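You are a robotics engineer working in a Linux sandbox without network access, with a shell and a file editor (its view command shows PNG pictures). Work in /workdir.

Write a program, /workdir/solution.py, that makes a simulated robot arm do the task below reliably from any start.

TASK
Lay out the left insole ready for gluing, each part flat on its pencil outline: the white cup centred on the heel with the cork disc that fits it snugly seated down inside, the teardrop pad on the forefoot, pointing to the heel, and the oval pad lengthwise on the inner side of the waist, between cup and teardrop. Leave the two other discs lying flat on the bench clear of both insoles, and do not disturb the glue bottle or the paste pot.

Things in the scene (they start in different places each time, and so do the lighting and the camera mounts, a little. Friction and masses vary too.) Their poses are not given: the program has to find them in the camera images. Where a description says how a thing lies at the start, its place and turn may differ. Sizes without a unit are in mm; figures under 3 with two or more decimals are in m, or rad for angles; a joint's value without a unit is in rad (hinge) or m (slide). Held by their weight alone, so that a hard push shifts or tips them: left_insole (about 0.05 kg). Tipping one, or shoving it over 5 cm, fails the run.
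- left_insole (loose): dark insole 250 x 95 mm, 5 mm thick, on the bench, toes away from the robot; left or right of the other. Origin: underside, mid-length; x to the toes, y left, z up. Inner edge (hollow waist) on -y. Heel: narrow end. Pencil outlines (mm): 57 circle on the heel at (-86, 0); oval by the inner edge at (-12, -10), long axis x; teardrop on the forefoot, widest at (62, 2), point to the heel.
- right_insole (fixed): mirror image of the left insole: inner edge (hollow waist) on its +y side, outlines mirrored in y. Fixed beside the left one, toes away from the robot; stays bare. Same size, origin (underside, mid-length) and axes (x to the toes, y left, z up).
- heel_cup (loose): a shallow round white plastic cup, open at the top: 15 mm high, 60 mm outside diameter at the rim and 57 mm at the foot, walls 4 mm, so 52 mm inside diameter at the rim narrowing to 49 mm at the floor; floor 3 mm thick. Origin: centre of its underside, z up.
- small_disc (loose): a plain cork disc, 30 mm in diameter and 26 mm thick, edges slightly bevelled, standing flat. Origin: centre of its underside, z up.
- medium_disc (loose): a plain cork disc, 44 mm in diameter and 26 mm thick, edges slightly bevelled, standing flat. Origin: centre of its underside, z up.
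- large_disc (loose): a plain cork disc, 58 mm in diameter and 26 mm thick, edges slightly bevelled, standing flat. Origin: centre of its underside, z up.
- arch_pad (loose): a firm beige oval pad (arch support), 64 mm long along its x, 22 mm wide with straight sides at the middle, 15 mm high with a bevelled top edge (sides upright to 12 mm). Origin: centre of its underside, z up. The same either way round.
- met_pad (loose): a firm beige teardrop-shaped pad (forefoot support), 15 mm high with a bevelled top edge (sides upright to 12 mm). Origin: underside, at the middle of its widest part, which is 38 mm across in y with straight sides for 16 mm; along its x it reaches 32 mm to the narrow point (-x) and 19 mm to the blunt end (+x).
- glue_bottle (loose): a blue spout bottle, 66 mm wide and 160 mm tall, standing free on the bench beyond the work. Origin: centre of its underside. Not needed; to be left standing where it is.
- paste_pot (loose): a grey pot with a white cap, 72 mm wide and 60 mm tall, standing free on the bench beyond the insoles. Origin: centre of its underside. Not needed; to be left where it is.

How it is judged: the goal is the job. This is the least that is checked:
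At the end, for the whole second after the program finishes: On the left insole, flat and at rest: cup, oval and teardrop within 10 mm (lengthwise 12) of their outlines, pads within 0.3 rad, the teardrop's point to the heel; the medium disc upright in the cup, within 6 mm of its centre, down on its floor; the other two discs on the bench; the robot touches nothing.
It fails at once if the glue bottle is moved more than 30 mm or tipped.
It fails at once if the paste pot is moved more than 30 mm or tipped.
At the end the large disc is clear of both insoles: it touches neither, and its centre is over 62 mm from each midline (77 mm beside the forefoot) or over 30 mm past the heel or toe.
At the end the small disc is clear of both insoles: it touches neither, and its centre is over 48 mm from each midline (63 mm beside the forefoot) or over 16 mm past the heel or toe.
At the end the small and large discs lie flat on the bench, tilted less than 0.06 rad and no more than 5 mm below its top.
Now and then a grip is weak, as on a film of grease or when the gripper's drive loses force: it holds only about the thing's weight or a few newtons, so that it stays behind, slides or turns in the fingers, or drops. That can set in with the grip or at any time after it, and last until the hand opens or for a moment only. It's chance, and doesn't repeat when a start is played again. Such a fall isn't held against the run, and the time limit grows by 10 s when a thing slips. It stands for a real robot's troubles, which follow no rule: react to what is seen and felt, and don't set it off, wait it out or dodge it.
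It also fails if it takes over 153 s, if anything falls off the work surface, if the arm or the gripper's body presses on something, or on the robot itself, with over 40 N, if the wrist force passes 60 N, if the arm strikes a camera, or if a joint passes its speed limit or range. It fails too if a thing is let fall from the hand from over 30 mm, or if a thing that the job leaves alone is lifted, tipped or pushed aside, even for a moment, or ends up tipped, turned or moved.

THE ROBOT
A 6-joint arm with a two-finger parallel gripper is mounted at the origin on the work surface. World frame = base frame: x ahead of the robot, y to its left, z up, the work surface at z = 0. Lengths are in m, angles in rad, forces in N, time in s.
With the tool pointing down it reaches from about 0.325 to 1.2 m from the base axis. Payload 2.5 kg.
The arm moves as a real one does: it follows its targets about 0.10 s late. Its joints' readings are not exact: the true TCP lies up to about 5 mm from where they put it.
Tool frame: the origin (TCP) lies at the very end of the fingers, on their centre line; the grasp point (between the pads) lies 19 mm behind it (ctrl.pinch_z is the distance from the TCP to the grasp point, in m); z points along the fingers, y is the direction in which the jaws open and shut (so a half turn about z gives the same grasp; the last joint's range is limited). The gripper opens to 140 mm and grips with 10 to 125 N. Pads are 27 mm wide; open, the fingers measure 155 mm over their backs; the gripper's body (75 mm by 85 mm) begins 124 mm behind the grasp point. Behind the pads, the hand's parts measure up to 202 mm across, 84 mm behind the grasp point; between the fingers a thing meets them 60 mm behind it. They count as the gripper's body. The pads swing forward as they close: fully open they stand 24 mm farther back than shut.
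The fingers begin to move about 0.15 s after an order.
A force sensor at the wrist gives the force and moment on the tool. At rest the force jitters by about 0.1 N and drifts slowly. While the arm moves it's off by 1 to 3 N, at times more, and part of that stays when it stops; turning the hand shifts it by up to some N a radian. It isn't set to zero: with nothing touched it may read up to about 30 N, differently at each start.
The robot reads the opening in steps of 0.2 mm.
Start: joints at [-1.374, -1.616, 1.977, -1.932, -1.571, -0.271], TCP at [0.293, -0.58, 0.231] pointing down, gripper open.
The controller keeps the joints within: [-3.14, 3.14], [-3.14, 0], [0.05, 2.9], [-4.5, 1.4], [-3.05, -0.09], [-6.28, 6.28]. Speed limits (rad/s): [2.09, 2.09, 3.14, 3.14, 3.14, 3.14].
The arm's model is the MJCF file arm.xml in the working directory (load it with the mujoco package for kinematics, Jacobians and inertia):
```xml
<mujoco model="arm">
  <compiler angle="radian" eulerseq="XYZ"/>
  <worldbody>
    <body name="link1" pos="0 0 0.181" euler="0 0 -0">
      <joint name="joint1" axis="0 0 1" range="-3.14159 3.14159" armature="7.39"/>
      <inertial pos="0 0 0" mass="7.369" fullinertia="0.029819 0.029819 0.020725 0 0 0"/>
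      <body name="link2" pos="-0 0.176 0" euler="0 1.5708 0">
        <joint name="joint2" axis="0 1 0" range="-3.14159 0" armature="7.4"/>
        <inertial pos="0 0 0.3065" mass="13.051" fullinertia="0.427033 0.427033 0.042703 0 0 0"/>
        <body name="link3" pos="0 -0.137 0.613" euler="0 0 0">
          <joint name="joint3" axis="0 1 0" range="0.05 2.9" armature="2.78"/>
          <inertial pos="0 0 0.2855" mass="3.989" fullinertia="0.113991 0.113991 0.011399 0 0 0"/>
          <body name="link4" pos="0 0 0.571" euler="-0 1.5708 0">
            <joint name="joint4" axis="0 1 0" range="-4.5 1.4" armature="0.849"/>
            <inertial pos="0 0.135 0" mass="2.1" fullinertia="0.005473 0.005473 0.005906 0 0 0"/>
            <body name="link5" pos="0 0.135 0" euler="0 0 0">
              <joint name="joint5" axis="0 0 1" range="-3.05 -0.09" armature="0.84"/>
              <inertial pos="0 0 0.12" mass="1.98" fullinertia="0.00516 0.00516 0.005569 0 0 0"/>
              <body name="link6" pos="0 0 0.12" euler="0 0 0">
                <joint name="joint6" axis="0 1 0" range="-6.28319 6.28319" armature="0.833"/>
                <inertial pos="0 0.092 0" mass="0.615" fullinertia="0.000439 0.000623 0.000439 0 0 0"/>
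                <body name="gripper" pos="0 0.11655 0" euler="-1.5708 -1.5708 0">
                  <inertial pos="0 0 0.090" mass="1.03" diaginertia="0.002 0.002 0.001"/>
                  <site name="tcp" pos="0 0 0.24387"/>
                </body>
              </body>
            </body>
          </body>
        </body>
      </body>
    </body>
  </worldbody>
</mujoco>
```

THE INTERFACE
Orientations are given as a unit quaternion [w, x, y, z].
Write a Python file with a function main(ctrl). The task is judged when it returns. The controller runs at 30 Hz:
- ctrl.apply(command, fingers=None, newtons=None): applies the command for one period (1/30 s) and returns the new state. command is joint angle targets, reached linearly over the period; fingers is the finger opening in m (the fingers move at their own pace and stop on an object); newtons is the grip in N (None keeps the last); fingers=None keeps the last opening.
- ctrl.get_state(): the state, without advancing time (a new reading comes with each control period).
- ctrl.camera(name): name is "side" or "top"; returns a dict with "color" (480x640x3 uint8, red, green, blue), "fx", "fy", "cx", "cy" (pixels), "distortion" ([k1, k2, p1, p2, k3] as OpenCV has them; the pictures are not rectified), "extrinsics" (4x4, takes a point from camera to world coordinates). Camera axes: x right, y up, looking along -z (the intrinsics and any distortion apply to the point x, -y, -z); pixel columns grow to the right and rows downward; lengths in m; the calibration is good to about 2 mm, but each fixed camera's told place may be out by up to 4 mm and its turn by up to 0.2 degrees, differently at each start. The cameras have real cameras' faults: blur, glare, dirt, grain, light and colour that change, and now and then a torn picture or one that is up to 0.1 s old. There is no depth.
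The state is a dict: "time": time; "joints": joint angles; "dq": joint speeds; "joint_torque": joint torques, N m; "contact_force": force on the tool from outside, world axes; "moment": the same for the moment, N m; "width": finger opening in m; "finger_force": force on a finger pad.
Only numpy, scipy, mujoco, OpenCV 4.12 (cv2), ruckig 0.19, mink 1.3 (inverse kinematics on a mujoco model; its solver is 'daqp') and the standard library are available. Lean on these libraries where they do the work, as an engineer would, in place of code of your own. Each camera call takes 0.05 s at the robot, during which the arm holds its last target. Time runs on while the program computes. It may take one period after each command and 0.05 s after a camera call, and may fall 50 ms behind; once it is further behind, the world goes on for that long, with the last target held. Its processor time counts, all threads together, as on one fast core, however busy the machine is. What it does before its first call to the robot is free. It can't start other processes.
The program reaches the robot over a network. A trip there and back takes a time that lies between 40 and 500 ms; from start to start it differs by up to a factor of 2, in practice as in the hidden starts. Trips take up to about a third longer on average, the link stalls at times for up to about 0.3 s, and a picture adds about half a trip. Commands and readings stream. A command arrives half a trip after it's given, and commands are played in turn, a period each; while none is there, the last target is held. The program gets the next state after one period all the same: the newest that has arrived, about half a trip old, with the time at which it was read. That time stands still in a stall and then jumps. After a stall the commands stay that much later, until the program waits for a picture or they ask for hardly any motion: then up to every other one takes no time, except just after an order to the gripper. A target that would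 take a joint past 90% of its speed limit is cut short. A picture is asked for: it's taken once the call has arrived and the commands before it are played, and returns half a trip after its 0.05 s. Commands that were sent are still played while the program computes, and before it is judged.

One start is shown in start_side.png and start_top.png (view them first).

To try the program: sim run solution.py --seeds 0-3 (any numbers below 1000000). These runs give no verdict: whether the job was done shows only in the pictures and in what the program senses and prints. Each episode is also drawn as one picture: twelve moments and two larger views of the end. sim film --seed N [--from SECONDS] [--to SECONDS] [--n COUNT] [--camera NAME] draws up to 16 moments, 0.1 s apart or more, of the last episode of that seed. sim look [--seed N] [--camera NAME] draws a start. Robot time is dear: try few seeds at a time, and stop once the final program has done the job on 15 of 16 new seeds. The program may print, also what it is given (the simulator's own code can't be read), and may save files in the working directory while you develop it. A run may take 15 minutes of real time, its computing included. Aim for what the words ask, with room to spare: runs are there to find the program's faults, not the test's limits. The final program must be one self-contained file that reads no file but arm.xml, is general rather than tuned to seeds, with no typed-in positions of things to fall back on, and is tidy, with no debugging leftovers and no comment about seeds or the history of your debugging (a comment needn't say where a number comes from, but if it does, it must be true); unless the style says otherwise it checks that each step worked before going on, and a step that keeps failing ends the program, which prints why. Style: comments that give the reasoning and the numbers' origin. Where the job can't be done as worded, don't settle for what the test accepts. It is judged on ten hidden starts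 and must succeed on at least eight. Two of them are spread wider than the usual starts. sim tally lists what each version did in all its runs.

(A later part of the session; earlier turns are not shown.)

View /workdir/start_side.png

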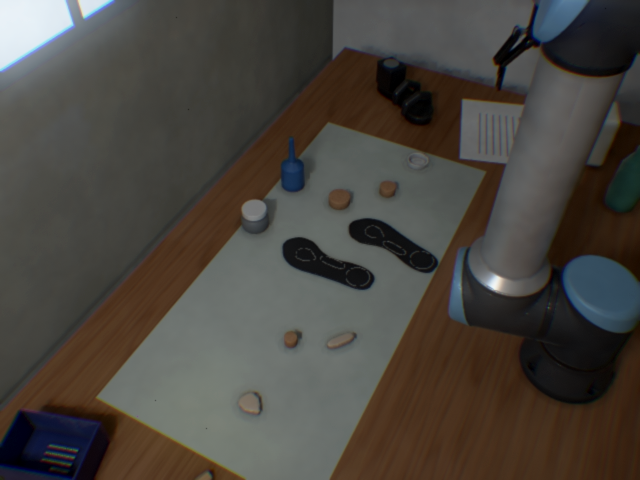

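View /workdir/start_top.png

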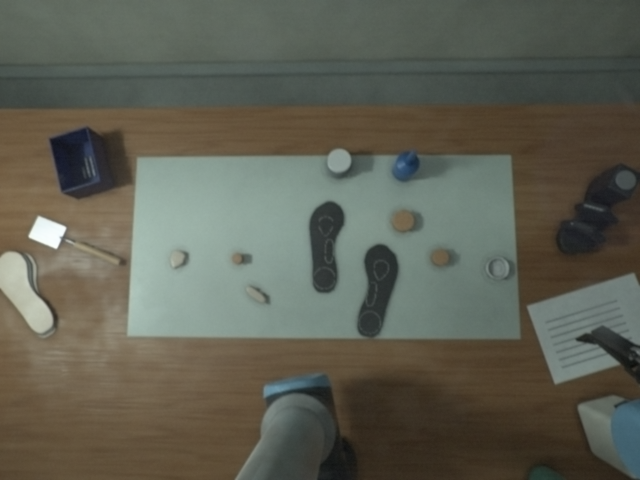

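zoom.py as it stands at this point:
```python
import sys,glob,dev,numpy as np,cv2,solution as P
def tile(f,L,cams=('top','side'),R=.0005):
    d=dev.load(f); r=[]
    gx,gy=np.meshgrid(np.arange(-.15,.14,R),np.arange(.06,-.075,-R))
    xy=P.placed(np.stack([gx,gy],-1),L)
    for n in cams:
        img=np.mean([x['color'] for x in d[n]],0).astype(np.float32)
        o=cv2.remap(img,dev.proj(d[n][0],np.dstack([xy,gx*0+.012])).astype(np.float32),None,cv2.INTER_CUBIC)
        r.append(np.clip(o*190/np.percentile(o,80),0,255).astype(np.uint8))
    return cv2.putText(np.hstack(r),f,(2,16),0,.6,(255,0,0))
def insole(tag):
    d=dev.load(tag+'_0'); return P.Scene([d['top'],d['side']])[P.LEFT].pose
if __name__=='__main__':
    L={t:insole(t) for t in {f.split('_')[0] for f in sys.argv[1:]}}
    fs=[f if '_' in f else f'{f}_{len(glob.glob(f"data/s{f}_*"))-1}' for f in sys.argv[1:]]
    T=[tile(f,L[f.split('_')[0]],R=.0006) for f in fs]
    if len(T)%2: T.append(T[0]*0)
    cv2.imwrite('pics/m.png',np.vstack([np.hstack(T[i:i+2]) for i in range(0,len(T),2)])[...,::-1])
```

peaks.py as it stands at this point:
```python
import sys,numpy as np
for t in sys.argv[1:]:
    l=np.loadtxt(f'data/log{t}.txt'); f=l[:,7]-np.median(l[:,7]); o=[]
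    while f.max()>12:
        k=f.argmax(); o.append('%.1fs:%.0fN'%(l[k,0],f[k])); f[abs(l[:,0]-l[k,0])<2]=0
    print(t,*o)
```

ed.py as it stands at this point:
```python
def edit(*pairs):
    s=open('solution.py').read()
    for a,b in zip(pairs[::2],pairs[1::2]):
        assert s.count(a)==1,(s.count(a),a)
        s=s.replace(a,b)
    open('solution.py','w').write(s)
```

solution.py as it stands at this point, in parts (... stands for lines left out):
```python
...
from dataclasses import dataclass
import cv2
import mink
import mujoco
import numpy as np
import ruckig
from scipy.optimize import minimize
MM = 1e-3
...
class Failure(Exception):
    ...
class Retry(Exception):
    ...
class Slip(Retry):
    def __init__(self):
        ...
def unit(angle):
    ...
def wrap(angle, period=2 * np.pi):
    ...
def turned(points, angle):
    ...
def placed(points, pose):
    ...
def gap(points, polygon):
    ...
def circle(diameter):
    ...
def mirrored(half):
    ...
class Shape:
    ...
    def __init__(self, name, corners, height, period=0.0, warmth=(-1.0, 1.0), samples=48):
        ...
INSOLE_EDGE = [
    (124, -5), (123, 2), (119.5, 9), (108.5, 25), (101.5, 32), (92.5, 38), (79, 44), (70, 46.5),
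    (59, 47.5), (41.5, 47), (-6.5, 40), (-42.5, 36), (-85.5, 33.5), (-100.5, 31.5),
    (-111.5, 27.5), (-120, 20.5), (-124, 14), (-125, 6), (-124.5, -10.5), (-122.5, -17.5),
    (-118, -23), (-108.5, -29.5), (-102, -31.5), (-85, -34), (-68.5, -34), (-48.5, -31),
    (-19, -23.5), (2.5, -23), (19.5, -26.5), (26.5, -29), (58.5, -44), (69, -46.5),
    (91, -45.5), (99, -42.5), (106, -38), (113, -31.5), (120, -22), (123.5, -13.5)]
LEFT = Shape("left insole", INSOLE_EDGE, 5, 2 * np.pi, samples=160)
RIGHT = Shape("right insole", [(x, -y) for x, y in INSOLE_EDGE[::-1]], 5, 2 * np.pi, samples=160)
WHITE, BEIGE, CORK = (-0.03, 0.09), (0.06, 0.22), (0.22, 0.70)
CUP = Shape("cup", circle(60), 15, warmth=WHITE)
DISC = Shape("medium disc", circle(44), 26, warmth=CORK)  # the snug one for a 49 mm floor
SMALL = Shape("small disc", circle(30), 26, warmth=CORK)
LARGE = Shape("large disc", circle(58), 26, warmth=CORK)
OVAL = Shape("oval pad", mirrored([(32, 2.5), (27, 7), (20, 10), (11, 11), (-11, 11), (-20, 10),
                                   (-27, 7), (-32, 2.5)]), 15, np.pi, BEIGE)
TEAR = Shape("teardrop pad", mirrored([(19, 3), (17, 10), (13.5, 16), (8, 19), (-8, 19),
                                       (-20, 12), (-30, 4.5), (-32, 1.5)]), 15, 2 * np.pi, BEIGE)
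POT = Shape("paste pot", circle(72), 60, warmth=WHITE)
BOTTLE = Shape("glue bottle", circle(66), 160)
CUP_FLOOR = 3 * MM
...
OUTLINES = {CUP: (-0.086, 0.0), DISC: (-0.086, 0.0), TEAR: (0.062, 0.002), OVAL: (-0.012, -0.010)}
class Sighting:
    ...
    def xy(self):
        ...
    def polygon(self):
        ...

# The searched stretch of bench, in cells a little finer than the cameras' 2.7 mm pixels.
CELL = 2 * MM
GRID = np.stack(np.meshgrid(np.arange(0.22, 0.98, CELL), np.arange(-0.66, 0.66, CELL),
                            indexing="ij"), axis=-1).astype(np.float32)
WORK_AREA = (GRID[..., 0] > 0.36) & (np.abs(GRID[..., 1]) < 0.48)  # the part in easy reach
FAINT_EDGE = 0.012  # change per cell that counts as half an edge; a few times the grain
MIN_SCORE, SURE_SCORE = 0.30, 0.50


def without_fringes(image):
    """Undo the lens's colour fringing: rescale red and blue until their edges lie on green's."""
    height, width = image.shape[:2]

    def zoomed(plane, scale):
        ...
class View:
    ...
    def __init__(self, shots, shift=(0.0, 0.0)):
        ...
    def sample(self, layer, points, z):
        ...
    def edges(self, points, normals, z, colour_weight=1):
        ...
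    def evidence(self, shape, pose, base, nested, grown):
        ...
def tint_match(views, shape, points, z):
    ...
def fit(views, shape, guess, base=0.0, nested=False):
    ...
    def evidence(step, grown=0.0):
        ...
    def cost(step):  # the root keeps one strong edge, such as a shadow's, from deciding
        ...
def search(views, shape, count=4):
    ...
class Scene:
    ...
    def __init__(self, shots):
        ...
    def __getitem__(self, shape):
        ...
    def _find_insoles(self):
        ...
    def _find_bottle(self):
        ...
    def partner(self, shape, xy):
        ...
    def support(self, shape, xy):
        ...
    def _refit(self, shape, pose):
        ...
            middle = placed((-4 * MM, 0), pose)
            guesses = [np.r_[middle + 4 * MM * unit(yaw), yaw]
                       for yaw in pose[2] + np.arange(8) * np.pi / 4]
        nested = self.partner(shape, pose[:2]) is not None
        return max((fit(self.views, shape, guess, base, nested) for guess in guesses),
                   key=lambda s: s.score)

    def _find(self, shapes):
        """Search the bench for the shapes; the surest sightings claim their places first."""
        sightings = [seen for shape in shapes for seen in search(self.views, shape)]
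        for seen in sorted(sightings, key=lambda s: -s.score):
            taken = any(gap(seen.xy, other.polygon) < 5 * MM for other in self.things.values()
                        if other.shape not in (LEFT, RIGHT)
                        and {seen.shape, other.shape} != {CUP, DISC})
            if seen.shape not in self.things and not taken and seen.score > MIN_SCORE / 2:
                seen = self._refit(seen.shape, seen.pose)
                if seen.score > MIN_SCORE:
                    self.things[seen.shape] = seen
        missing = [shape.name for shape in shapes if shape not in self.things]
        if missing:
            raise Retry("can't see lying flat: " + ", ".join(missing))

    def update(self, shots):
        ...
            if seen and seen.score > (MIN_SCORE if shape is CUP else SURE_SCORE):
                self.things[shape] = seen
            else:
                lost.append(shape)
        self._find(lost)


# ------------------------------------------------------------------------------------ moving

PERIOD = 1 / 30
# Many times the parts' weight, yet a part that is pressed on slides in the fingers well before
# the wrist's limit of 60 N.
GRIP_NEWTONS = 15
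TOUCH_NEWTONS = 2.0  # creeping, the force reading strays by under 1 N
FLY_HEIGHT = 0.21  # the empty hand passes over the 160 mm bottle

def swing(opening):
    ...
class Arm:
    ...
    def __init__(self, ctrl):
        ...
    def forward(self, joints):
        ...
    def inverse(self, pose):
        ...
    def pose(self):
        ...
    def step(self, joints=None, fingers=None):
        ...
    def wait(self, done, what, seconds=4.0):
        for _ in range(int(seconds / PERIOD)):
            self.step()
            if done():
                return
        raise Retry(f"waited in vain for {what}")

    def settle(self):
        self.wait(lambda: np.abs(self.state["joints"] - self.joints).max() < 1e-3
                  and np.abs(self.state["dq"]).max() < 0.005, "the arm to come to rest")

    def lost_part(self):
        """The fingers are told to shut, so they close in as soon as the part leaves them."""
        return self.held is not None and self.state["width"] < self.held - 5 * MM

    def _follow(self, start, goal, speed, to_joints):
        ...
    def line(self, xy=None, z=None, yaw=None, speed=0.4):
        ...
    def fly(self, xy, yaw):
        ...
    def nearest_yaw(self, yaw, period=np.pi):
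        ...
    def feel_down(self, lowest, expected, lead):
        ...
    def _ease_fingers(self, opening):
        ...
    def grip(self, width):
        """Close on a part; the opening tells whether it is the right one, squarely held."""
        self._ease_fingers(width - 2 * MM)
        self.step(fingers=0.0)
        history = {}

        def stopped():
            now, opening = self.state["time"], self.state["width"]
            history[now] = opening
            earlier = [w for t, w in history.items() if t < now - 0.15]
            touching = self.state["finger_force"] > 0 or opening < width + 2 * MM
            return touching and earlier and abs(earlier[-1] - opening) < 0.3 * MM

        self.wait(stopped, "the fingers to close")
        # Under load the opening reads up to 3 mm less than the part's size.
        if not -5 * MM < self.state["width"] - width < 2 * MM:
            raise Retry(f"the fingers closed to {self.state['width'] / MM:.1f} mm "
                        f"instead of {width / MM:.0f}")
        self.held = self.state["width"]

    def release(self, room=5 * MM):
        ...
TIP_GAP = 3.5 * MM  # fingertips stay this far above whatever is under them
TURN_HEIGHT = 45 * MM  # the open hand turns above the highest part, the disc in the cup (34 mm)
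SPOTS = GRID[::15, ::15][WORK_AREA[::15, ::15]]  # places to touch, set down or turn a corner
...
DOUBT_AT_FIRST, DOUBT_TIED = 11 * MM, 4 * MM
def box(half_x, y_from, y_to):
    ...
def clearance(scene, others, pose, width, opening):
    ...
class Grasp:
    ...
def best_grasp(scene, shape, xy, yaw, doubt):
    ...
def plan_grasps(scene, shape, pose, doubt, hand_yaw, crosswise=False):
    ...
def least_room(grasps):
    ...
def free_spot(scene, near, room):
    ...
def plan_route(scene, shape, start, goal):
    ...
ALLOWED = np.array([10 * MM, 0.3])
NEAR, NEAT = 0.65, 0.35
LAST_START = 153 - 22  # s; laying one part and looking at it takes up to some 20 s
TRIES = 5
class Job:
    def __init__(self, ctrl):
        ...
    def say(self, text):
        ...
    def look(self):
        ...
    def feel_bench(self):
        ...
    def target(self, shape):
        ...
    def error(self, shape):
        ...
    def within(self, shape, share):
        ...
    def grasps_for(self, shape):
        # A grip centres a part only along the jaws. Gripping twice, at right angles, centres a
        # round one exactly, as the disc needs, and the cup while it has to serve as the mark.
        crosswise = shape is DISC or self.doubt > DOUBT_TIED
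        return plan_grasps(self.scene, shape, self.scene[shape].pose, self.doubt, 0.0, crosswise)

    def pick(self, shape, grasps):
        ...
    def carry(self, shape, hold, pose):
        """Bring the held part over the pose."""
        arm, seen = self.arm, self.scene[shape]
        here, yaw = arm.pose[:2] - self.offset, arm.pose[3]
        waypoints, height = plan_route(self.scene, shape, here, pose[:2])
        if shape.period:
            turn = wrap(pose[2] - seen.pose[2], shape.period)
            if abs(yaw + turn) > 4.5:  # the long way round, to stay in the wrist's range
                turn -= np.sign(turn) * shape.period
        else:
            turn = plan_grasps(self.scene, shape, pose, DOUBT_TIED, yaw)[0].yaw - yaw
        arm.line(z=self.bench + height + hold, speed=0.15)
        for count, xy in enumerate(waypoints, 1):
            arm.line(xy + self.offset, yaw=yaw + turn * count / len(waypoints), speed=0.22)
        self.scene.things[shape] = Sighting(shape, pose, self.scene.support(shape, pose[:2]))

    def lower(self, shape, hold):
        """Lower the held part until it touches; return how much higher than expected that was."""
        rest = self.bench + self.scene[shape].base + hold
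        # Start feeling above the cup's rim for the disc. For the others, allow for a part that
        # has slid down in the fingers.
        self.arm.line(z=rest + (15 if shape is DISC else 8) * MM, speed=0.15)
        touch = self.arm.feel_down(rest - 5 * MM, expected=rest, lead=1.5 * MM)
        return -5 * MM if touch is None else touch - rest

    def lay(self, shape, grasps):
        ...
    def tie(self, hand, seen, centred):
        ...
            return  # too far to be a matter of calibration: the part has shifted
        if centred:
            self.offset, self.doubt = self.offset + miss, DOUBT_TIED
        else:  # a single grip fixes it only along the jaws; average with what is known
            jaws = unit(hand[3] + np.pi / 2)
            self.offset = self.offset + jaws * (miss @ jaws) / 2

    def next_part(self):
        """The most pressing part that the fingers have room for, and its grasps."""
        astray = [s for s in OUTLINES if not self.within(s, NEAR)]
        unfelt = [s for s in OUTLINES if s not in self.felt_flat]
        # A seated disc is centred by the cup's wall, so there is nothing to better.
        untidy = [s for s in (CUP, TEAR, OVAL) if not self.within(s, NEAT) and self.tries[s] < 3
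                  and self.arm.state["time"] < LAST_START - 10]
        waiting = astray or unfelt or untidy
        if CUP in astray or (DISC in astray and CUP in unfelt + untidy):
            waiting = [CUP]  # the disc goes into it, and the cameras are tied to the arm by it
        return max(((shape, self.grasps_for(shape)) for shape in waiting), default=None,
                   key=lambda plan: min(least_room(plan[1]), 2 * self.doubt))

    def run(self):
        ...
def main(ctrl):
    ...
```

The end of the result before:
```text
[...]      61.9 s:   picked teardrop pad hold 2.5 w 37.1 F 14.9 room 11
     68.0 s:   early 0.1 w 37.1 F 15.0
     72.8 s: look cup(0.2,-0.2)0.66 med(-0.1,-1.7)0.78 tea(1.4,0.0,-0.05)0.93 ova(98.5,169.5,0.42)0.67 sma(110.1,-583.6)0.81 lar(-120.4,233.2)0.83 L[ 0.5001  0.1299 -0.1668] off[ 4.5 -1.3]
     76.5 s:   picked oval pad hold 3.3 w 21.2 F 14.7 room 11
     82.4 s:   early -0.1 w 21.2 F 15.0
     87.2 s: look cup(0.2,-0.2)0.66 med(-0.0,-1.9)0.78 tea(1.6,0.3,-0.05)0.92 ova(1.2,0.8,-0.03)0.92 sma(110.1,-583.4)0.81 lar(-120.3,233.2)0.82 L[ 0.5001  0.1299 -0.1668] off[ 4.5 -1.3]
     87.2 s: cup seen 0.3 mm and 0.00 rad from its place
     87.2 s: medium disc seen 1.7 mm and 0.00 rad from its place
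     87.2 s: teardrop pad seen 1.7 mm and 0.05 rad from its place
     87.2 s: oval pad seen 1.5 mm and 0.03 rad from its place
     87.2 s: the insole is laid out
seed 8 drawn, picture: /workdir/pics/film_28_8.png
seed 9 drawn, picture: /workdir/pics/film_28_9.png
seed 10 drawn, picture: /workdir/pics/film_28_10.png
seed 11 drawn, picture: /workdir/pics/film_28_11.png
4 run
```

```bash
cd /workdir; cat > drop.txt <<'E'

_c=Job.carry; _s=Arm.step; _D={'n':0,'goal':None}
def _carry(j,shape,hold,pose):
    if shape in _PLAN: _D.update(goal=pose[:2]+j.offset,r=_PLAN.pop(shape))
    return _c(j,shape,hold,pose)
def _step(a,joints=None,fingers=None):
    if _D['goal'] is not None and np.linalg.norm(a.pose[:2]-_D['goal'])<_D['r']:
        _D.update(goal=None,n=7); fingers=a.held+.008; print('DROP',a.state['time'])
    elif _D['n']:
        _D['n']-=1
        if not _D['n']: fingers=0.
    _s(a,joints,fingers)
Job.carry=_carry; Arm.step=_step
E
for c in "2:{DISC:.055,OVAL:.06}" "13:{CUP:.065,TEAR:.08}" "18:{DISC:.09,OVAL:.12}"; do (cat solution.py drop.txt; echo "_PLAN=${c#*:}"; cat hooks.txt) > dbg2.py; sim run dbg2.py --seeds ${c%%:*} --film | cut -c1-130; done
```

```text
seed 2: ran (63.04 s, 3.56 s of it while the program computed)
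  peaks (forces smoothed over 0.04 s; joint_speed as a share of its limit): {'wrist_N': 27.31, 'joint_speed': 0.6}
  printed:
    tag 32696
      4.7 s: look cup(162.2,-364.5)0.63 med(72.8,-237.1)0.85 tea(-217.8,278.4,0.59)0.81 ova(-89.0,231.0,-0.82)0.80 sma(-143.5,-231
     11.1 s: bench 2.1
     19.9 s:   picked cup hold 0.3 w 58.7 F 14.7 room 18
     26.5 s:   early -0.1 w 58.7 F 15.5
     31.3 s: look cup(1.9,7.2)0.71 med(72.8,-237.1)0.85 tea(-217.5,278.3,0.58)0.82 ova(-88.9,231.3,-0.82)0.82 sma(-143.5,-231.4)0.
     34.6 s:   picked cup hold 0.3 w 57.9 F 14.5 room 11
     38.7 s:   early 0.2 w 57.9 F 15.4
     43.4 s: look cup(0.4,0.1)0.75 med(72.9,-237.1)0.86 tea(-217.9,278.2,0.61)0.79 ova(-88.2,230.8,-0.83)0.79 sma(-143.3,-231.7)0.
     50.2 s:   picked medium disc hold 14.0 w 42.1 F 14.6 room 11
    DROP 51.9083
     52.7 s: medium disc: it slipped out of the fingers
     55.2 s: can't see lying flat: cup
     55.2 s: can't see lying flat: cup
     55.2 s: can't see lying flat: cup
     55.2 s: stopped: can't see lying flat: cup
seed 2 drawn, picture: /workdir/pics/film_29_2.png
1 run
seed 13: ran (117.53 s, 2.89 s of it while the program computed)
  peaks (forces smoothed over 0.04 s; joint_speed as a share of its limit): {'wrist_N': 52.62, 'joint_speed': 0.6}
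  printed:
    tag 68715
      3.7 s: look cup(178.9,423.5)0.66 med(-15.9,377.8)0.84 tea(-52.7,619.1,0.65)0.86 ova(39.6,-235.4,-0.45)0.86 sma(136.7,-125.6)
      9.5 s: bench 2.1
     18.2 s:   picked cup hold 0.3 w 59.2 F 14.5 room 18
    DROP 20.5667
     21.4 s: cup: it slipped out of the fingers
     26.5 s: look cup(-12.6,51.8)0.63 med(-28.2,373.0)0.84 tea(-71.7,617.1,0.69)0.84 ova(43.9,-236.5,-0.43)0.86 sma(137.6,-123.8)0
     33.9 s:   picked cup hold 4.3 w 57.6 F 14.5 room 18
     35.1 s: cup: it slipped out of the fingers
     39.5 s: look cup(-12.2,49.8)0.63 med(-28.3,372.9)0.84 tea(-71.6,617.0,0.67)0.86 ova(44.0,-236.5,-0.43)0.86 sma(137.8,-123.9)0
     46.9 s:   picked cup hold 4.3 w 57.1 F 14.6 room 18
     51.8 s:   early -0.2 w 57.1 F 15.2
     56.3 s: look cup(-2.9,3.3)0.73 med(-28.3,372.9)0.84 tea(-71.6,617.1,0.68)0.86 ova(43.8,-236.5,-0.45)0.85 sma(137.6,-123.8)0.8
     63.9 s:   picked medium disc hold 14.0 w 42.1 F 14.4 room 11
     71.5 s:   early 0.2 w 41.9 F 15.2
     76.1 s: look cup(-3.0,2.9)0.55 med(-3.2,2.1)0.82 tea(-71.5,617.3,0.72)0.86 ova(44.3,-236.6,-0.43)0.85 sma(137.7,-123.7)0.86 l
     80.3 s:   picked teardrop pad hold 2.5 w 37.1 F 15.0 room 11
    DROP 83.525
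     84.5 s: teardrop pad: it slipped out of the fingers
     90.2 s: look cup(-3.0,3.1)0.54 med(-3.2,2.2)0.80 tea(1.2,47.0,0.05)0.83 ova(42.9,-236.0,-0.42)0.85 sma(137.8,-123.6)0.86 lar(
     93.3 s:   picked teardrop pad hold 6.5 w 38.0 F 14.9 room 11
     98.1 s:   early -0.4 w 38.0 F 14.9
    102.6 s: look cup(-3.0,3.1)0.54 med(-3.6,2.4)0.82 tea(-1.2,0.8,0.01)0.94 ova(43.7,-236.5,-0.44)0.86 sma(137.6,-123.5)0.86 lar(
    105.4 s:   picked oval pad hold 3.3 w 21.0 F 14.7 room 11
    111.3 s:   early -0.1 w 21.0 F 15.2
    116.0 s: look cup(-3.0,3.1)0.53 med(-3.4,2.3)0.81 tea(-1.2,0.8,0.01)0.95 ova(0.2,1.1,0.00)0.94 sma(137.6,-123.3)0.86 lar(-68.1
    116.0 s: cup seen 4.4 mm and 0.00 rad from its place
    116.0 s: medium disc seen 0.9 mm and 0.00 rad from its place
    116.0 s: teardrop pad seen 1.4 mm and 0.01 rad from its place
    116.0 s: oval pad seen 1.2 mm and 0.00 rad from its place
    116.0 s: the insole is laid out
seed 13 drawn, picture: /workdir/pics/film_30_13.png
1 run
seed 18: stopped at 153.01 s: out of time (153.01 s, 2.84 s of it while the program computed)
  peaks (forces smoothed over 0.04 s; joint_speed as a share of its limit): {'wrist_N': 12.8, 'joint_speed': 0.6}
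  printed:
    tag 26560
      4.4 s: look cup(21.3,-82.5)0.68 med(-44.8,-154.5)0.85 tea(-194.9,446.2,-0.11)0.76 ova(-17.3,293.3,0.26)0.74 sma(-5.3,-298.1)
     10.8 s: bench 2.3
     19.4 s:   picked cup hold 4.3 w 58.7 F 14.5 room 18
     24.1 s:   early 0.3 w 58.7 F 15.3
     29.5 s: look cup(-4.5,7.2)0.67 med(-44.8,-154.5)0.84 tea(-194.8,446.3,-0.11)0.77 ova(-17.3,293.3,0.26)0.74 sma(-5.1,-298.1)0.
     33.0 s:   picked cup hold 0.3 w 57.9 F 14.6 room 11
     37.2 s:   early 0.2 w 57.9 F 15.4
     42.7 s: look cup(-0.1,0.1)0.67 med(-44.8,-154.5)0.84 tea(-194.9,446.2,-0.11)0.76 ova(-17.4,293.4,0.26)0.75 sma(-5.2,-298.1)0.
     49.6 s:   picked medium disc hold 14.0 w 42.1 F 14.5 room 11
    DROP 50.65
     51.6 s: medium disc: it slipped out of the fingers
     57.0 s: look cup(1.9,10.9)0.66 med(-12.1,-51.8)0.77 tea(-194.9,446.2,-0.11)0.77 ova(-17.2,293.3,0.25)0.75 sma(-5.2,-298.1)0.8
     60.9 s:   picked cup hold 0.3 w 57.3 F 14.6 room 11
     65.9 s:   early 0.2 w 57.3 F 15.4
     71.9 s: look cup(-0.1,0.2)0.66 med(-12.9,-52.7)0.66 tea(-194.9,446.2,-0.11)0.77 ova(-17.2,293.3,0.25)0.75 sma(-5.2,-298.1)0.8
     75.9 s:   picked teardrop pad hold 2.5 w 37.1 F 15.0 room 11
     83.1 s:   early 0.2 w 37.1 F 15.1
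     88.7 s: look cup(0.0,0.3)0.67 med(-12.9,-52.6)0.66 tea(-1.2,-0.5,-0.02)0.94 ova(-17.2,293.3,0.25)0.74 sma(-5.2,-298.1)0.85 la
     92.4 s:   picked oval pad hold 3.3 w 21.0 F 14.9 room 11
    DROP 94.0083
     95.0 s: oval pad: it slipped out of the fingers
    100.5 s: look cup(0.0,0.3)0.67 med(-12.9,-52.6)0.66 tea(-1.1,-0.4,-0.02)0.94 ova(-2.7,85.0,0.02)0.84 sma(-5.2,-298.1)0.85 lar(
    104.0 s:   picked oval pad hold 3.3 w 21.0 F 14.9 room 11
    109.0 s:   early 0.1 w 21.0 F 15.0
    114.6 s: look cup(0.0,0.3)0.67 med(-12.8,-52.8)0.65 tea(-1.1,-0.5,-0.02)0.94 ova(1.2,0.5,-0.00)0.94 sma(-5.2,-298.1)0.85 lar(-
    136.3 s: medium disc: a finger came down on something
    141.5 s: look cup(0.8,0.5)0.67 med(-11.2,-54.1)0.65 tea(-1.1,-0.5,-0.02)0.94 ova(1.2,0.6,-0.00)0.93 sma(-5.2,-298.1)0.85 lar(-
seed 18 drawn, picture: /workdir/pics/film_31_18.png
1 run
```

```bash
cd /workdir; python zoom.py 32696_3 68715_1 68715_2 26560_3 26560_4 26560_8; python peaks.py 68715 32696; awk '$1>30.5&&$1<35.2' data/log68715.txt | awk 'NR%4==0'
```

View /workdir/pics/m.png

```text
68715 9.7s:17N
32696 53.1s:27N 11.3s:17N
30.59 377.99 -74.0 6.45 -0.0 -0.12 11.4 4.07 68.92 0.0
30.72 377.82 -73.89 7.71 -0.0 -0.02 11.02 2.56 68.92 0.0
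30.85 377.66 -73.78 21.63 -0.0 -0.35 10.92 2.72 68.92 0.0
30.99 378.34 -74.25 42.08 0.0 0.05 11.36 5.39 68.92 0.0
31.12 378.28 -74.21 46.93 -0.0 -0.24 11.32 4.36 68.92 0.0
31.26 378.04 -74.04 47.16 -0.03 -0.29 11.57 4.02 93.26 0.0
31.38 377.99 -74.01 47.13 -0.15 -0.52 12.14 4.26 95.93 0.0
31.54 377.99 -74.0 47.12 -0.4 -0.38 12.47 3.1 95.93 0.0
31.66 377.99 -74.0 47.12 -0.6 -1.3 12.48 4.05 95.93 0.0
31.8 377.99 -74.0 47.12 -0.84 -1.16 14.0 3.26 95.93 0.0
31.93 377.98 -74.0 47.12 -1.06 -2.04 14.82 3.42 95.93 0.0
32.07 377.98 -74.0 47.12 -1.27 -1.36 15.03 3.34 95.93 0.0
32.18 377.98 -74.0 47.12 -1.43 -0.75 15.51 4.23 95.93 0.0
32.32 377.98 -74.0 47.12 -1.54 -0.61 16.05 3.79 95.93 0.0
32.45 377.99 -74.01 47.06 -1.57 -0.56 15.85 4.05 95.93 0.0
32.56 378.23 -74.17 44.43 -1.57 -0.5 15.9 5.79 95.93 0.0
32.72 378.32 -74.24 25.6 -1.57 -1.02 15.99 4.44 95.93 0.0
32.87 377.74 -73.84 9.05 -1.57 -0.6 16.06 3.11 95.93 0.0
32.96 377.73 -73.82 6.68 -1.57 -0.81 15.79 3.87 95.93 0.0
33.14 377.96 -73.99 6.43 -1.57 -0.83 15.89 3.93 89.18 0.0
33.28 377.98 -74.0 6.44 -1.57 -0.67 15.85 3.98 81.17 0.0
33.38 377.98 -74.0 6.44 -1.57 -0.64 15.75 4.09 74.73 0.0
33.53 377.98 -74.0 6.45 -1.57 -0.69 15.9 4.03 66.25 0.0
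33.66 377.99 -74.01 6.45 -1.57 -1.41 15.9 6.26 58.56 4.41
33.78 378.12 -74.1 6.58 -1.57 -1.9 17.04 8.52 57.62 14.53
33.92 378.11 -74.1 6.58 -1.57 -2.01 16.82 8.46 57.62 14.54
34.06 378.12 -74.1 6.58 -1.57 -1.99 16.85 8.57 57.62 14.54
34.21 378.04 -74.04 6.74 -1.57 -0.46 15.78 3.99 57.46 15.03
34.28 377.86 -73.92 8.09 -1.57 -0.77 15.77 3.3 57.46 15.09
34.45 377.87 -73.93 19.41 -1.57 -1.0 15.98 3.78 57.46 15.09
34.58 378.15 -74.11 28.84 -1.57 -0.54 15.76 4.51 57.46 15.09
34.74 378.07 -74.18 31.4 -1.57 -0.97 16.13 3.8 56.83 18.61
34.84 378.22 -76.13 31.38 -1.57 -1.1 16.85 3.6 58.09 1.98
34.99 380.27 -91.46 31.41 -1.57 -0.69 16.44 4.4 18.84 0.0
35.14 383.37 -114.57 31.52 -1.57 -0.68 15.19 4.75 0.0 0.0
```

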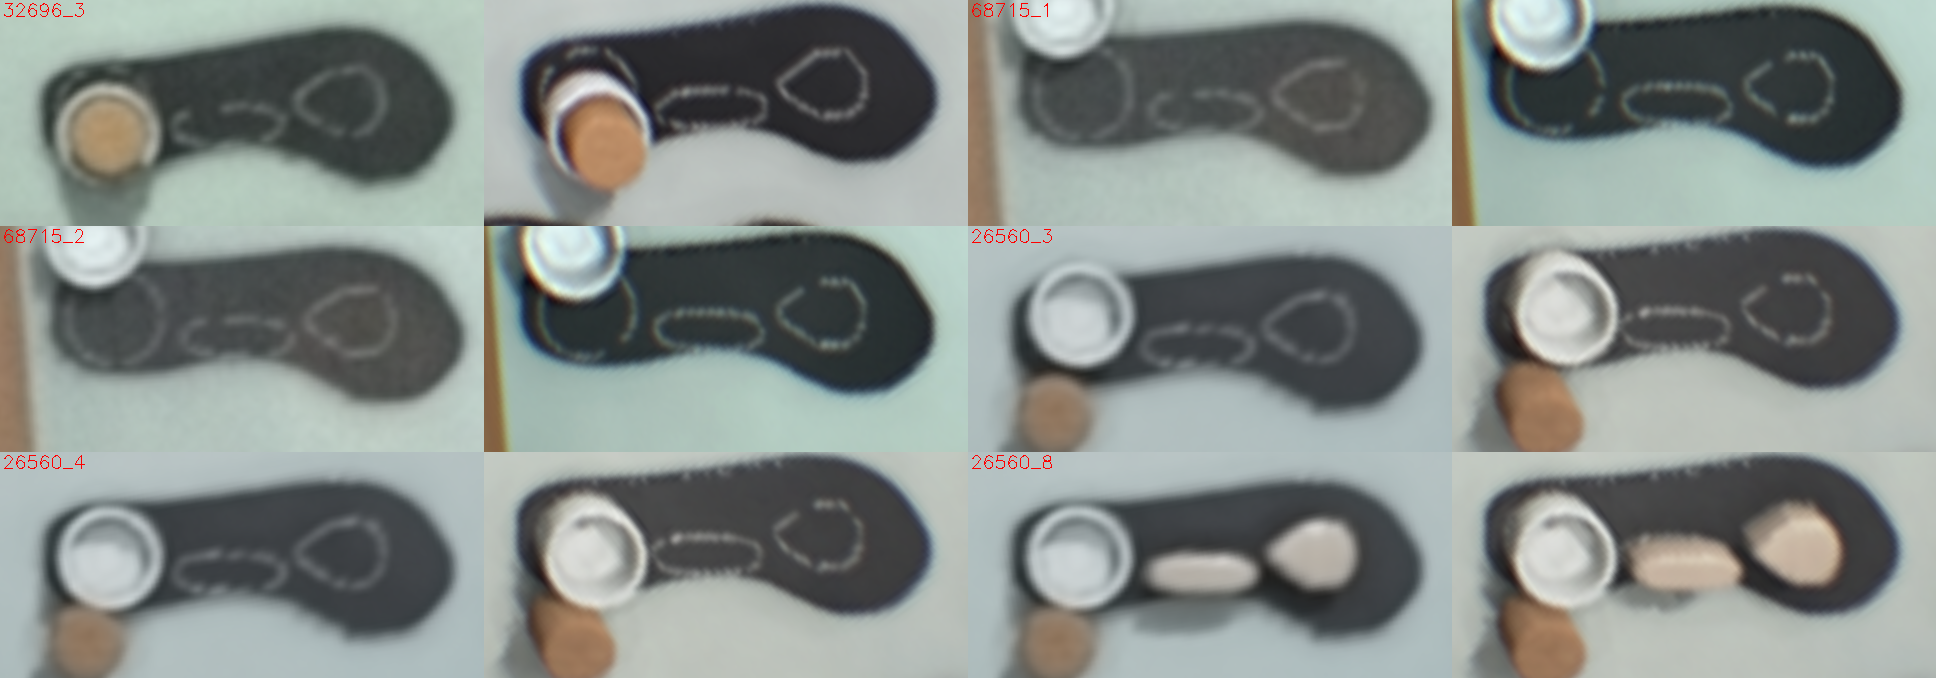

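```bash
cd /workdir; python -c "
import numpy as np
np.set_printoptions(suppress=True,precision=2,linewidth=150)
l=np.loadtxt('data/log68715.txt'); from scipy.ndimage import median_filter as m
f=np.linalg.norm(l[:,5:8]-m(l[:,5:8],(41,1)),axis=1); print(l[f>7]); print(l[(l[:,0]>20.6)&(l[:,0]<22.4)][::2])
l=np.loadtxt('data/log32696.txt');print(l[(l[:,0]>52)&(l[:,0]<53.8)][::2])"; sim film --seed 13 --from 20.6 --to 22.1 --n 12 --camera side
```

```text
[[   4.26  335.93 -532.02  229.89   -1.1    -5.54    8.77    2.93   82.27    0.  ]
 [   9.57  460.04 -240.02    2.08   -1.1    -4.09   17.59   12.26    0.      4.05]
 [   9.6   460.04 -240.03    2.07   -1.1    -4.63   18.14   13.99    0.      4.88]
 [   9.63  460.05 -240.03    2.05   -1.1    -5.6    19.02   16.18    0.      5.99]
 [   9.67  460.06 -240.04    2.04   -1.1    -6.36   19.81   18.3     0.      7.11]
 [   9.67  460.06 -240.04    2.04   -1.1    -6.36   19.81   18.3     0.      7.11]
 [   9.68  460.06 -240.04    2.03   -1.1    -6.69   20.1    19.44    0.      7.58]
 [   9.72  460.07 -240.05    2.03   -1.1    -7.18   20.66   20.72    0.      8.25]
 [   9.78  460.08 -240.05    2.04   -1.1    -7.38   20.6    20.38    0.      8.07]
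 [   9.82  460.05 -240.03    2.1    -1.1    -4.34   17.18   10.99    0.      3.41]
 [  13.8   595.81  276.26    2.49   -0.     -3.66   10.49   13.42   57.3    13.83]
 [  17.98  595.85  276.28    2.54   -1.57   -3.38   15.43   13.31   59.5    11.74]
 [  27.04  313.29 -550.04  214.43   -1.04   -4.88    8.35    3.92   58.4     0.  ]
 [  27.12  332.63 -517.52  218.99   -0.97    3.16   21.98    5.65   77.09    0.  ]
 [  27.19  341.87 -500.5   221.31   -0.93   -7.3     4.8     3.59   94.67    0.  ]
 [  27.24  352.84 -477.76  223.38   -0.88   -4.26    4.76    4.66   95.93    0.  ]
 [  40.05  309.04 -556.58  213.46   -1.05   -4.8     8.38    3.2    41.13    0.  ]
 [  57.49  534.45 -156.67  218.98   -0.55    0.67   23.14    6.79   65.94    0.  ]
 [  71.7   385.01 -127.08   24.34   -1.57   -2.54   17.27   11.12   41.92   15.31]
 [  80.11  531.54  476.68    4.67   -2.53   -1.14   15.65   12.45   37.05   14.6 ]
 [ 111.41  460.02 -149.2    10.34   -0.11   -2.49   13.01   13.88   21.04   15.48]
 [ 111.43  460.04 -149.23   10.33   -0.11   -2.47   12.98   14.06   21.04   15.5 ]
 [ 111.47  460.07 -149.25   10.33   -0.11   -2.6    12.98   14.26   21.04   15.5 ]
 [ 111.5   460.08 -149.26   10.33   -0.11   -2.56   13.06   14.04   21.04   15.5 ]
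 [ 111.55  460.09 -149.26   10.33   -0.11   -2.74   13.18   14.46   21.04   15.53]
 [ 111.58  460.09 -149.26   10.35   -0.11   -2.41   12.86   13.22   21.04   15.43]
 [ 111.58  460.09 -149.26   10.35   -0.11   -2.41   12.86   13.22   21.04   15.43]
 [ 113.48  431.34 -358.11  217.65   -0.58   -4.61    0.61    3.19   31.09    0.  ]]
[[  20.64  439.88  -21.32   27.5    -1.57   -0.17   15.75    3.64   59.03   15.13]
 [  20.71  432.19  -35.98   27.5    -1.57   -0.28   15.12    3.91   59.03   15.13]
 [  20.77  425.45  -48.81   27.49   -1.57   -1.08   15.11    4.06   59.03   15.13]
 [  20.84  416.8   -65.31   27.49   -1.57   -0.7    16.23    3.7    59.03   15.13]
 [  20.91  409.11  -79.97   27.48   -1.57   -0.46   16.04    3.83   59.03   15.13]
 [  20.98  401.56  -94.5    27.52   -1.57   -0.42   15.91    3.81   59.97    4.42]
 [  21.04  394.52 -107.81   27.49   -1.57   -0.77   14.85    3.68   67.04    0.  ]
 [  21.08  391.48 -113.55   27.49   -1.57   -0.7    15.28    3.69   67.2     0.  ]
 [  21.17  385.45 -124.91   27.49   -1.57   -1.53   15.13    4.03   67.2     0.  ]
 [  21.22  383.49 -128.6    27.49   -1.57   -1.07   14.96    3.95   63.11    0.  ]
 [  21.28  382.62 -130.18   27.48   -1.57   -0.64   15.53    3.7    48.98    0.  ]
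 [  21.35  382.3  -130.71   27.39   -1.57   -0.65   15.93    4.12   32.34    0.  ]
 [  21.43  382.28 -130.9    26.3    -1.57   -0.8    15.72    4.68   11.46    0.  ]
 [  21.5   382.32 -130.95   23.86   -1.57   -0.75   15.56    4.27    0.31    0.  ]
 [  21.51  382.33 -130.95   23.47   -1.57   -0.7    15.62    4.06    0.16    0.  ]
 [  21.51  382.33 -130.95   23.47   -1.57   -0.7    15.62    4.06    0.16    0.  ]
 [  21.51  382.33 -130.95   23.47   -1.57   -0.7    15.62    4.06    0.16    0.  ]
 [  21.77  382.23 -130.88   15.74   -1.57   -0.95   15.59    4.07   -0.      0.07]
 [  21.83  382.16 -130.8    15.49   -1.57   -0.6    15.85    4.02   -0.      0.  ]
 [  21.85  382.16 -130.8    15.47   -1.57   -0.58   16.03    4.15   -0.      0.07]
 [  21.98  382.19 -130.81   15.45   -1.57   -0.64   15.9     4.19   -0.      0.02]
 [  22.04  382.2  -130.82   15.45   -1.57    0.02   15.79    4.43    4.08    0.71]
 [  22.11  382.8  -131.33   15.95   -1.57    2.46   14.48   13.78   13.97   10.01]
 [  22.17  383.11 -131.59   16.23   -1.57    2.58   14.93   15.01   16.96   13.2 ]
 [  22.24  383.13 -131.62   16.28   -1.57    1.57   15.17   14.73   17.27   13.49]
 [  22.31  383.12 -131.62   16.28   -1.57    1.59   15.35   14.62   17.27   13.48]
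 [  22.38  383.12 -131.62   16.28   -1.57    1.68   15.17   14.68   17.27   13.48]]
[[  52.02  490.17 -126.74   48.18   -1.57   -0.34   -2.84   -9.09   41.92   14.82]
 [  52.11  487.13 -106.49   48.17   -1.57    0.13   -3.22   -9.57   41.92   14.82]
 [  52.18  484.91  -91.76   48.17   -1.57   -0.56   -2.3    -9.11   41.92   14.82]
 [  52.23  482.97  -78.88   48.17   -1.57   -0.83   -2.93   -9.29   41.92   14.82]
 [  52.31  480.56  -62.74   48.2    -1.57   -1.09   -2.31   -9.63   46.      0.  ]
 [  52.32  480.03  -59.34   48.18   -1.57   -1.41   -2.6    -9.82   48.83    0.  ]
 [  52.39  478.14  -47.36   48.15   -1.57   -1.3    -1.57   -9.42   50.08    0.  ]
 [  52.5   476.23  -35.19   48.14   -1.57   -1.14   -1.73   -9.06   50.08    0.  ]
 [  52.57  475.75  -32.22   48.14   -1.57   -1.04   -2.33   -8.96   40.19    0.05]
 [  52.63  475.67  -31.29   48.17   -1.57   -1.04   -2.65   -8.65   23.55    0.18]
 [  52.66  475.67  -31.18   48.15   -1.57   -0.88   -2.66   -8.97   17.27    0.17]
 [  52.77  475.89  -31.12   46.77   -1.57   -2.15   -1.02   -0.52    0.16    4.39]
 [  52.82  476.12  -31.19   45.14   -1.57   -0.72   -3.19   -7.72    0.      0.39]
 [  52.91  476.03  -31.21   41.62   -1.57   -1.99   -1.51    7.36   -0.      7.13]
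 [  52.98  476.69  -31.51   40.78   -1.57   -4.82    0.35   16.96    0.     11.4 ]
 [  53.01  476.86  -31.57   40.62   -1.57   -5.07    0.4    17.63    0.     11.75]
 [  53.08  477.02  -31.63   40.52   -1.57   -5.27    0.51   17.8     0.     11.77]
 [  53.17  476.56  -31.42   40.04   -1.57   -0.66   -2.03   -6.05    9.11    1.53]
 [  53.22  475.93  -31.16   39.47   -1.57   -0.97   -2.78   -9.03   12.87    0.17]
 [  53.29  475.68  -31.06   39.24   -1.57   -0.95   -2.82   -9.1    16.17    0.11]
 [  53.38  475.63  -31.05   39.17   -1.57   -0.94   -2.82   -9.04   18.84    0.07]
 [  53.43  475.62  -31.05   39.17   -1.57   -1.05   -2.98   -9.1    19.      0.07]
 [  53.51  475.62  -31.05   39.16   -1.57   -0.9    -2.78   -9.     19.      0.07]
 [  53.58  475.61  -31.04   39.2    -1.57   -0.93   -2.74   -9.28   19.      0.06]
 [  53.64  475.47  -30.99   40.09   -1.57   -0.92   -2.55  -10.47   19.      0.  ]
 [  53.7   475.23  -30.9    43.54   -1.57   -0.58   -3.2   -11.13   19.      0.  ]
 [  53.77  475.05  -30.83   52.79   -1.57    0.32   -2.35  -12.51   19.      0.  ]]
picture: /workdir/pics/part_0_13.png
```

```bash
cd /workdir; python - <<'E'
from ed import edit
s=open('solution.py').read()
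def between(a,b): return s[s.index(a):s.index(b)]
edit("MIN_SCORE, SURE_SCORE = 0.30, 0.50\n",
"# In trial pictures right fits scored 0.43 to 0.95, mostly over 0.65, and wrong ones mostly less.\nMIN_SCORE, SURE_SCORE = 0.30, 0.65\n",
"def _find(self, shapes):","def _find(self, shapes, doubtful=()):",
'''        for seen in sorted(sightings, key=lambda s: -s.score):
''','''        sightings += [seen for seen in doubtful if seen.shape in shapes]
        for seen in sorted(sightings, key=lambda s: -s.score):
''',
between("        lost = []\n","\n\n# ------------------------------------------------------------------------------------ moving"),
'''        parts = (CUP, DISC, TEAR, OVAL, SMALL, LARGE)
        sightings = [self._refit(s, self[s].pose) for s in parts if s in self.things]
        for seen in sightings:
            self.things[seen.shape] = seen
            if seen.score < SURE_SCORE:
                del self.things[seen.shape]
        self._find([s for s in parts if s not in self.things and s is not CUP], sightings)
        if CUP not in self.things:  # last, because it may be found only by the disc that fills it
            self._find([CUP], sightings + [self._refit(CUP, self[DISC].pose)])
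        self.things[DISC] = self._refit(DISC, self[DISC].pose)
''',
'''"""The fingers are told to shut, so they close in as soon as the part leaves them."""''',
'''"""The fingers are told to close further, so they do as soon as the part leaves them."""''',
'''        self.step(fingers=0.0)
        history''','''        self.step(fingers=width - 12 * MM)
        history''',
'''"the arm to come to rest")
''','''"the arm to come to rest")
        if self.lost_part():
            raise Slip()
''',
'''    def settle(self):
''','''    def settle(self):
        """Wait until the readings, which come late, show the arm at rest on its target."""
''',
'''        self.scene.things[shape] = Sighting(shape, pose, self.scene.support(shape, pose[:2]))
''','''        arm.settle()  # a part lost at the last moment would lie under the descending fingers
        for moved in (CUP, DISC) if self.scene.partner(shape, seen.xy) is DISC else (shape,):
            self.scene.things[moved] = Sighting(moved, pose, self.scene.support(moved, pose[:2]))
''',
between("        # Start feeling above the cup's rim","        touch = self.arm"),
'''        # From here down the disc may meet the cup's rim, a part that has slid in the fingers
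        # may touch early, and the fingertips may meet one that has just fallen out.
        self.arm.line(z=rest + (14 if shape is DISC else 12) * MM, speed=0.1)
''',
'''        crosswise = shape is DISC or self.doubt > DOUBT_TIED
        return plan_grasps(self.scene, shape, self.scene[shape].pose, self.doubt, 0.0, crosswise)
''','''        pose = self.scene[shape].pose
        if shape is DISC or self.doubt > DOUBT_TIED:
            grasps = plan_grasps(self.scene, shape, pose, self.doubt, 0.0, crosswise=True)
            if least_room(grasps) > self.doubt:
                return grasps
        return plan_grasps(self.scene, shape, pose, self.doubt, 0.0)
''',
'''        if CUP in astray or (DISC in astray and CUP in unfelt + untidy):
            waiting = [CUP]  # the disc goes into it, and the cameras are tied to the arm by it
''','''        untied = self.doubt > DOUBT_TIED and self.tries[CUP] < 3
        if CUP in astray or (DISC in astray and (untied or CUP in unfelt + untidy)):
            waiting = [CUP]  # the disc goes into it, and the cameras are tied to the arm by it
        waiting = [self.in_the_way_of(shape) or shape for shape in waiting]
''',
'''    def next_part(self):''','''    def in_the_way_of(self, shape):
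        """A part that has strayed onto this one's place, or None."""
        place = placed(shape.points, self.target(shape))
        own = (shape, CUP if shape is DISC else self.scene.partner(shape, self.scene[shape].xy))
        return next((s for s in OUTLINES if s not in own
                     and gap(self.scene[s].polygon, place) < 2 * MM), None)

    def next_part(self):''')
E
for c in "2:{DISC:.055,OVAL:.06}" "18:{DISC:.09,TEAR:.02}"; do (cat solution.py drop.txt; echo "_PLAN=${c#*:}"; cat hooks.txt) > dbg2.py; sim run dbg2.py --seeds ${c%%:*} --film | cut -c1-130; done
```

```text
seed 2: ran (136.63 s, 3.58 s of it while the program computed)
  peaks (forces smoothed over 0.04 s; joint_speed as a share of its limit): {'wrist_N': 21.01, 'joint_speed': 0.6}
  printed:
    tag 32696
      3.3 s: look cup(162.2,-364.5)0.63 med(72.8,-237.1)0.85 tea(-217.8,278.4,0.59)0.81 ova(-89.0,231.0,-0.82)0.80 sma(-143.5,-231
      9.8 s: bench 2.1
     18.4 s:   picked cup hold 0.3 w 58.9 F 14.7 room 18
     26.4 s:   early -0.0 w 58.7 F 15.4
     31.4 s: look cup(1.9,7.2)0.71 med(73.0,-237.1)0.86 tea(-217.8,278.6,0.59)0.79 ova(-89.3,231.6,-0.82)0.79 sma(-143.4,-231.8)0.
     34.8 s:   picked cup hold 0.3 w 57.9 F 14.5 room 11
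     40.1 s:   early 0.3 w 57.9 F 15.4
     44.9 s: look cup(0.4,0.0)0.75 med(72.9,-237.2)0.86 tea(-217.8,278.3,0.59)0.81 ova(-88.1,230.5,-0.84)0.80 sma(-143.3,-231.3)0.
     51.6 s:   picked medium disc hold 14.0 w 42.1 F 14.6 room 11
    DROP 53.2167
     54.0 s: medium disc: it slipped out of the fingers
     59.1 s: look cup(0.3,0.1)0.44 med(12.4,-43.6)0.45 tea(-217.8,278.5,0.60)0.81 ova(-88.1,230.5,-0.84)0.80 sma(-143.3,-231.8)0.8
     62.8 s:   picked teardrop pad hold 2.5 w 37.1 F 14.9 room 11
     70.0 s:   early 0.3 w 37.1 F 15.1
     74.9 s: look cup(0.2,0.0)0.43 med(6.9,-35.9)0.76 tea(2.2,-0.9,0.00)0.95 ova(-89.4,231.4,-0.80)0.79 sma(-143.4,-231.5)0.82 lar
     78.5 s:   picked oval pad hold 3.3 w 21.0 F 14.7 room 11
    DROP 80.7333
     81.6 s: oval pad: it slipped out of the fingers
     86.8 s: look cup(0.2,0.0)0.43 med(7.0,-35.7)0.78 tea(2.2,-0.9,0.01)0.95 ova(-9.6,15.6,-0.00)0.93 sma(-143.2,-231.7)0.83 lar(-
     90.1 s:   picked oval pad hold 3.3 w 21.0 F 14.7 room 11
     95.8 s:   early 0.1 w 21.0 F 14.8
    100.9 s: look cup(0.3,0.1)0.44 med(12.4,-43.7)0.48 tea(2.2,-0.9,0.01)0.95 ova(-0.5,0.3,0.00)0.94 sma(-143.3,-231.6)0.83 lar(-1
    104.0 s:   picked medium disc hold 14.0 w 41.6 F 14.5 room 6
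    112.3 s:   early -2.6 w 41.6 F 16.2
    112.3 s: medium disc: it touched down -2.6 mm from the expected height
    117.2 s: look cup(-0.2,0.2)0.67 med(0.4,-1.7)0.84 tea(2.1,-0.9,0.01)0.95 ova(-0.4,0.4,0.01)0.95 sma(-143.3,-231.6)0.83 lar(-17
    124.7 s:   picked medium disc hold 14.0 w 42.1 F 14.5 room 11
    130.5 s:   early 0.2 w 42.1 F 15.1
    135.1 s: look cup(0.3,-0.0)0.67 med(0.2,-1.6)0.84 tea(2.2,-1.0,0.00)0.95 ova(-0.4,0.4,0.01)0.94 sma(-143.4,-231.6)0.82 lar(-17
    135.1 s: cup seen 0.3 mm and 0.00 rad from its place
    135.1 s: medium disc seen 1.6 mm and 0.00 rad from its place
    135.1 s: teardrop pad seen 2.4 mm and 0.00 rad from its place
    135.1 s: oval pad seen 0.6 mm and 0.01 rad from its place
    135.1 s: the insole is laid out
seed 2 drawn, picture: /workdir/pics/film_32_2.png
1 run
seed 18: ran (168.61 s, 4.02 s of it while the program computed)
  peaks (forces smoothed over 0.04 s; joint_speed as a share of its limit): {'wrist_N': 12.61, 'joint_speed': 0.6}
  printed:
    tag 26560
      4.8 s: look cup(21.3,-82.5)0.68 med(-44.8,-154.5)0.85 tea(-194.9,446.2,-0.11)0.76 ova(-17.3,293.3,0.26)0.74 sma(-5.3,-298.1)
     11.2 s: bench 2.3
     19.8 s:   picked cup hold 4.3 w 58.7 F 14.5 room 18
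     20.8 s: cup: it slipped out of the fingers
     26.2 s: look cup(8.8,-75.7)0.68 med(-44.8,-154.5)0.84 tea(-194.6,446.1,-0.09)0.77 ova(-17.3,293.3,0.26)0.75 sma(-5.3,-298.1)0
     33.9 s:   picked cup hold 4.3 w 57.0 F 15.4 room 18
     34.9 s: cup: it slipped out of the fingers
     40.3 s: look cup(4.4,-68.0)0.66 med(-44.8,-154.5)0.85 tea(-194.6,446.1,-0.09)0.77 ova(-17.4,293.3,0.25)0.74 sma(-5.3,-298.1)0
     48.0 s:   picked cup hold 4.3 w 57.1 F 14.7 room 18
     54.1 s:   early 0.2 w 57.0 F 15.3
     59.5 s: look cup(-4.6,7.2)0.68 med(-44.8,-154.5)0.84 tea(-195.0,446.2,-0.11)0.77 ova(-17.4,293.3,0.26)0.75 sma(-5.3,-298.1)0.
     62.8 s:   picked cup hold 0.3 w 59.2 F 14.5 room 11
     69.0 s:   early 0.3 w 59.0 F 15.4
     74.5 s: look cup(-0.2,-1.8)0.68 med(-42.9,-157.1)0.85 tea(-201.3,443.6,-0.09)0.77 ova(-21.5,292.1,0.27)0.75 sma(-1.4,-298.9)0
     81.5 s:   picked medium disc hold 14.0 w 42.1 F 14.5 room 11
    DROP 82.5833
     83.6 s: medium disc: it slipped out of the fingers
     88.9 s: look cup(1.6,9.0)0.67 med(-12.4,-54.5)0.79 tea(-201.1,443.5,-0.09)0.76 ova(-21.5,292.1,0.27)0.75 sma(-1.4,-298.9)0.86
     92.8 s:   picked cup hold 0.3 w 59.2 F 14.5 room 11
     99.2 s:   early 0.3 w 59.0 F 15.4
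    104.9 s: look cup(-0.0,0.2)0.68 med(-13.1,-55.8)0.72 tea(-201.3,443.5,-0.10)0.76 ova(-21.5,292.1,0.27)0.75 sma(-1.4,-298.9)0.8
    108.4 s:   picked medium disc hold 14.0 w 42.1 F 14.5 room 11
    115.6 s:   early 0.3 w 42.1 F 15.1
    121.2 s: look cup(-0.3,0.0)0.60 med(1.2,-0.5)0.75 tea(-201.3,443.5,-0.07)0.77 ova(-21.8,292.2,0.28)0.75 sma(-1.4,-298.9)0.85 l
    125.2 s:   picked teardrop pad hold 2.5 w 37.1 F 15.0 room 11
    DROP 128.6
    129.5 s: teardrop pad: it slipped out of the fingers
    135.1 s: look cup(-0.3,0.0)0.60 med(1.0,-0.4)0.74 tea(-0.7,0.3,-0.00)0.94 ova(-21.8,292.2,0.28)0.75 sma(-1.4,-299.0)0.85 lar(-
    138.7 s:   picked oval pad hold 3.3 w 21.0 F 15.0 room 11
    146.5 s:   early -0.0 w 21.0 F 15.2
    151.8 s: look cup(-0.3,0.0)0.61 med(1.0,-0.5)0.75 tea(-0.6,0.3,-0.01)0.94 ova(1.6,0.4,-0.00)0.94 sma(-1.4,-299.0)0.85 lar(-206
    155.4 s:   picked teardrop pad hold 2.5 w 37.1 F 15.0 room 11
    161.5 s:   early 0.1 w 37.1 F 15.1
    167.0 s: look cup(-0.3,0.0)0.61 med(1.3,-0.3)0.75 tea(-0.3,-0.4,-0.01)0.94 ova(1.4,0.4,-0.00)0.94 sma(-1.4,-298.8)0.85 lar(-20
    167.0 s: cup seen 0.3 mm and 0.00 rad from its place
    167.0 s: medium disc seen 1.6 mm and 0.00 rad from its place
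    167.0 s: teardrop pad seen 0.5 mm and 0.01 rad from its place
    167.0 s: oval pad seen 1.5 mm and 0.00 rad from its place
    167.0 s: the insole is laid out
seed 18 drawn, picture: /workdir/pics/film_33_18.png
1 run
```

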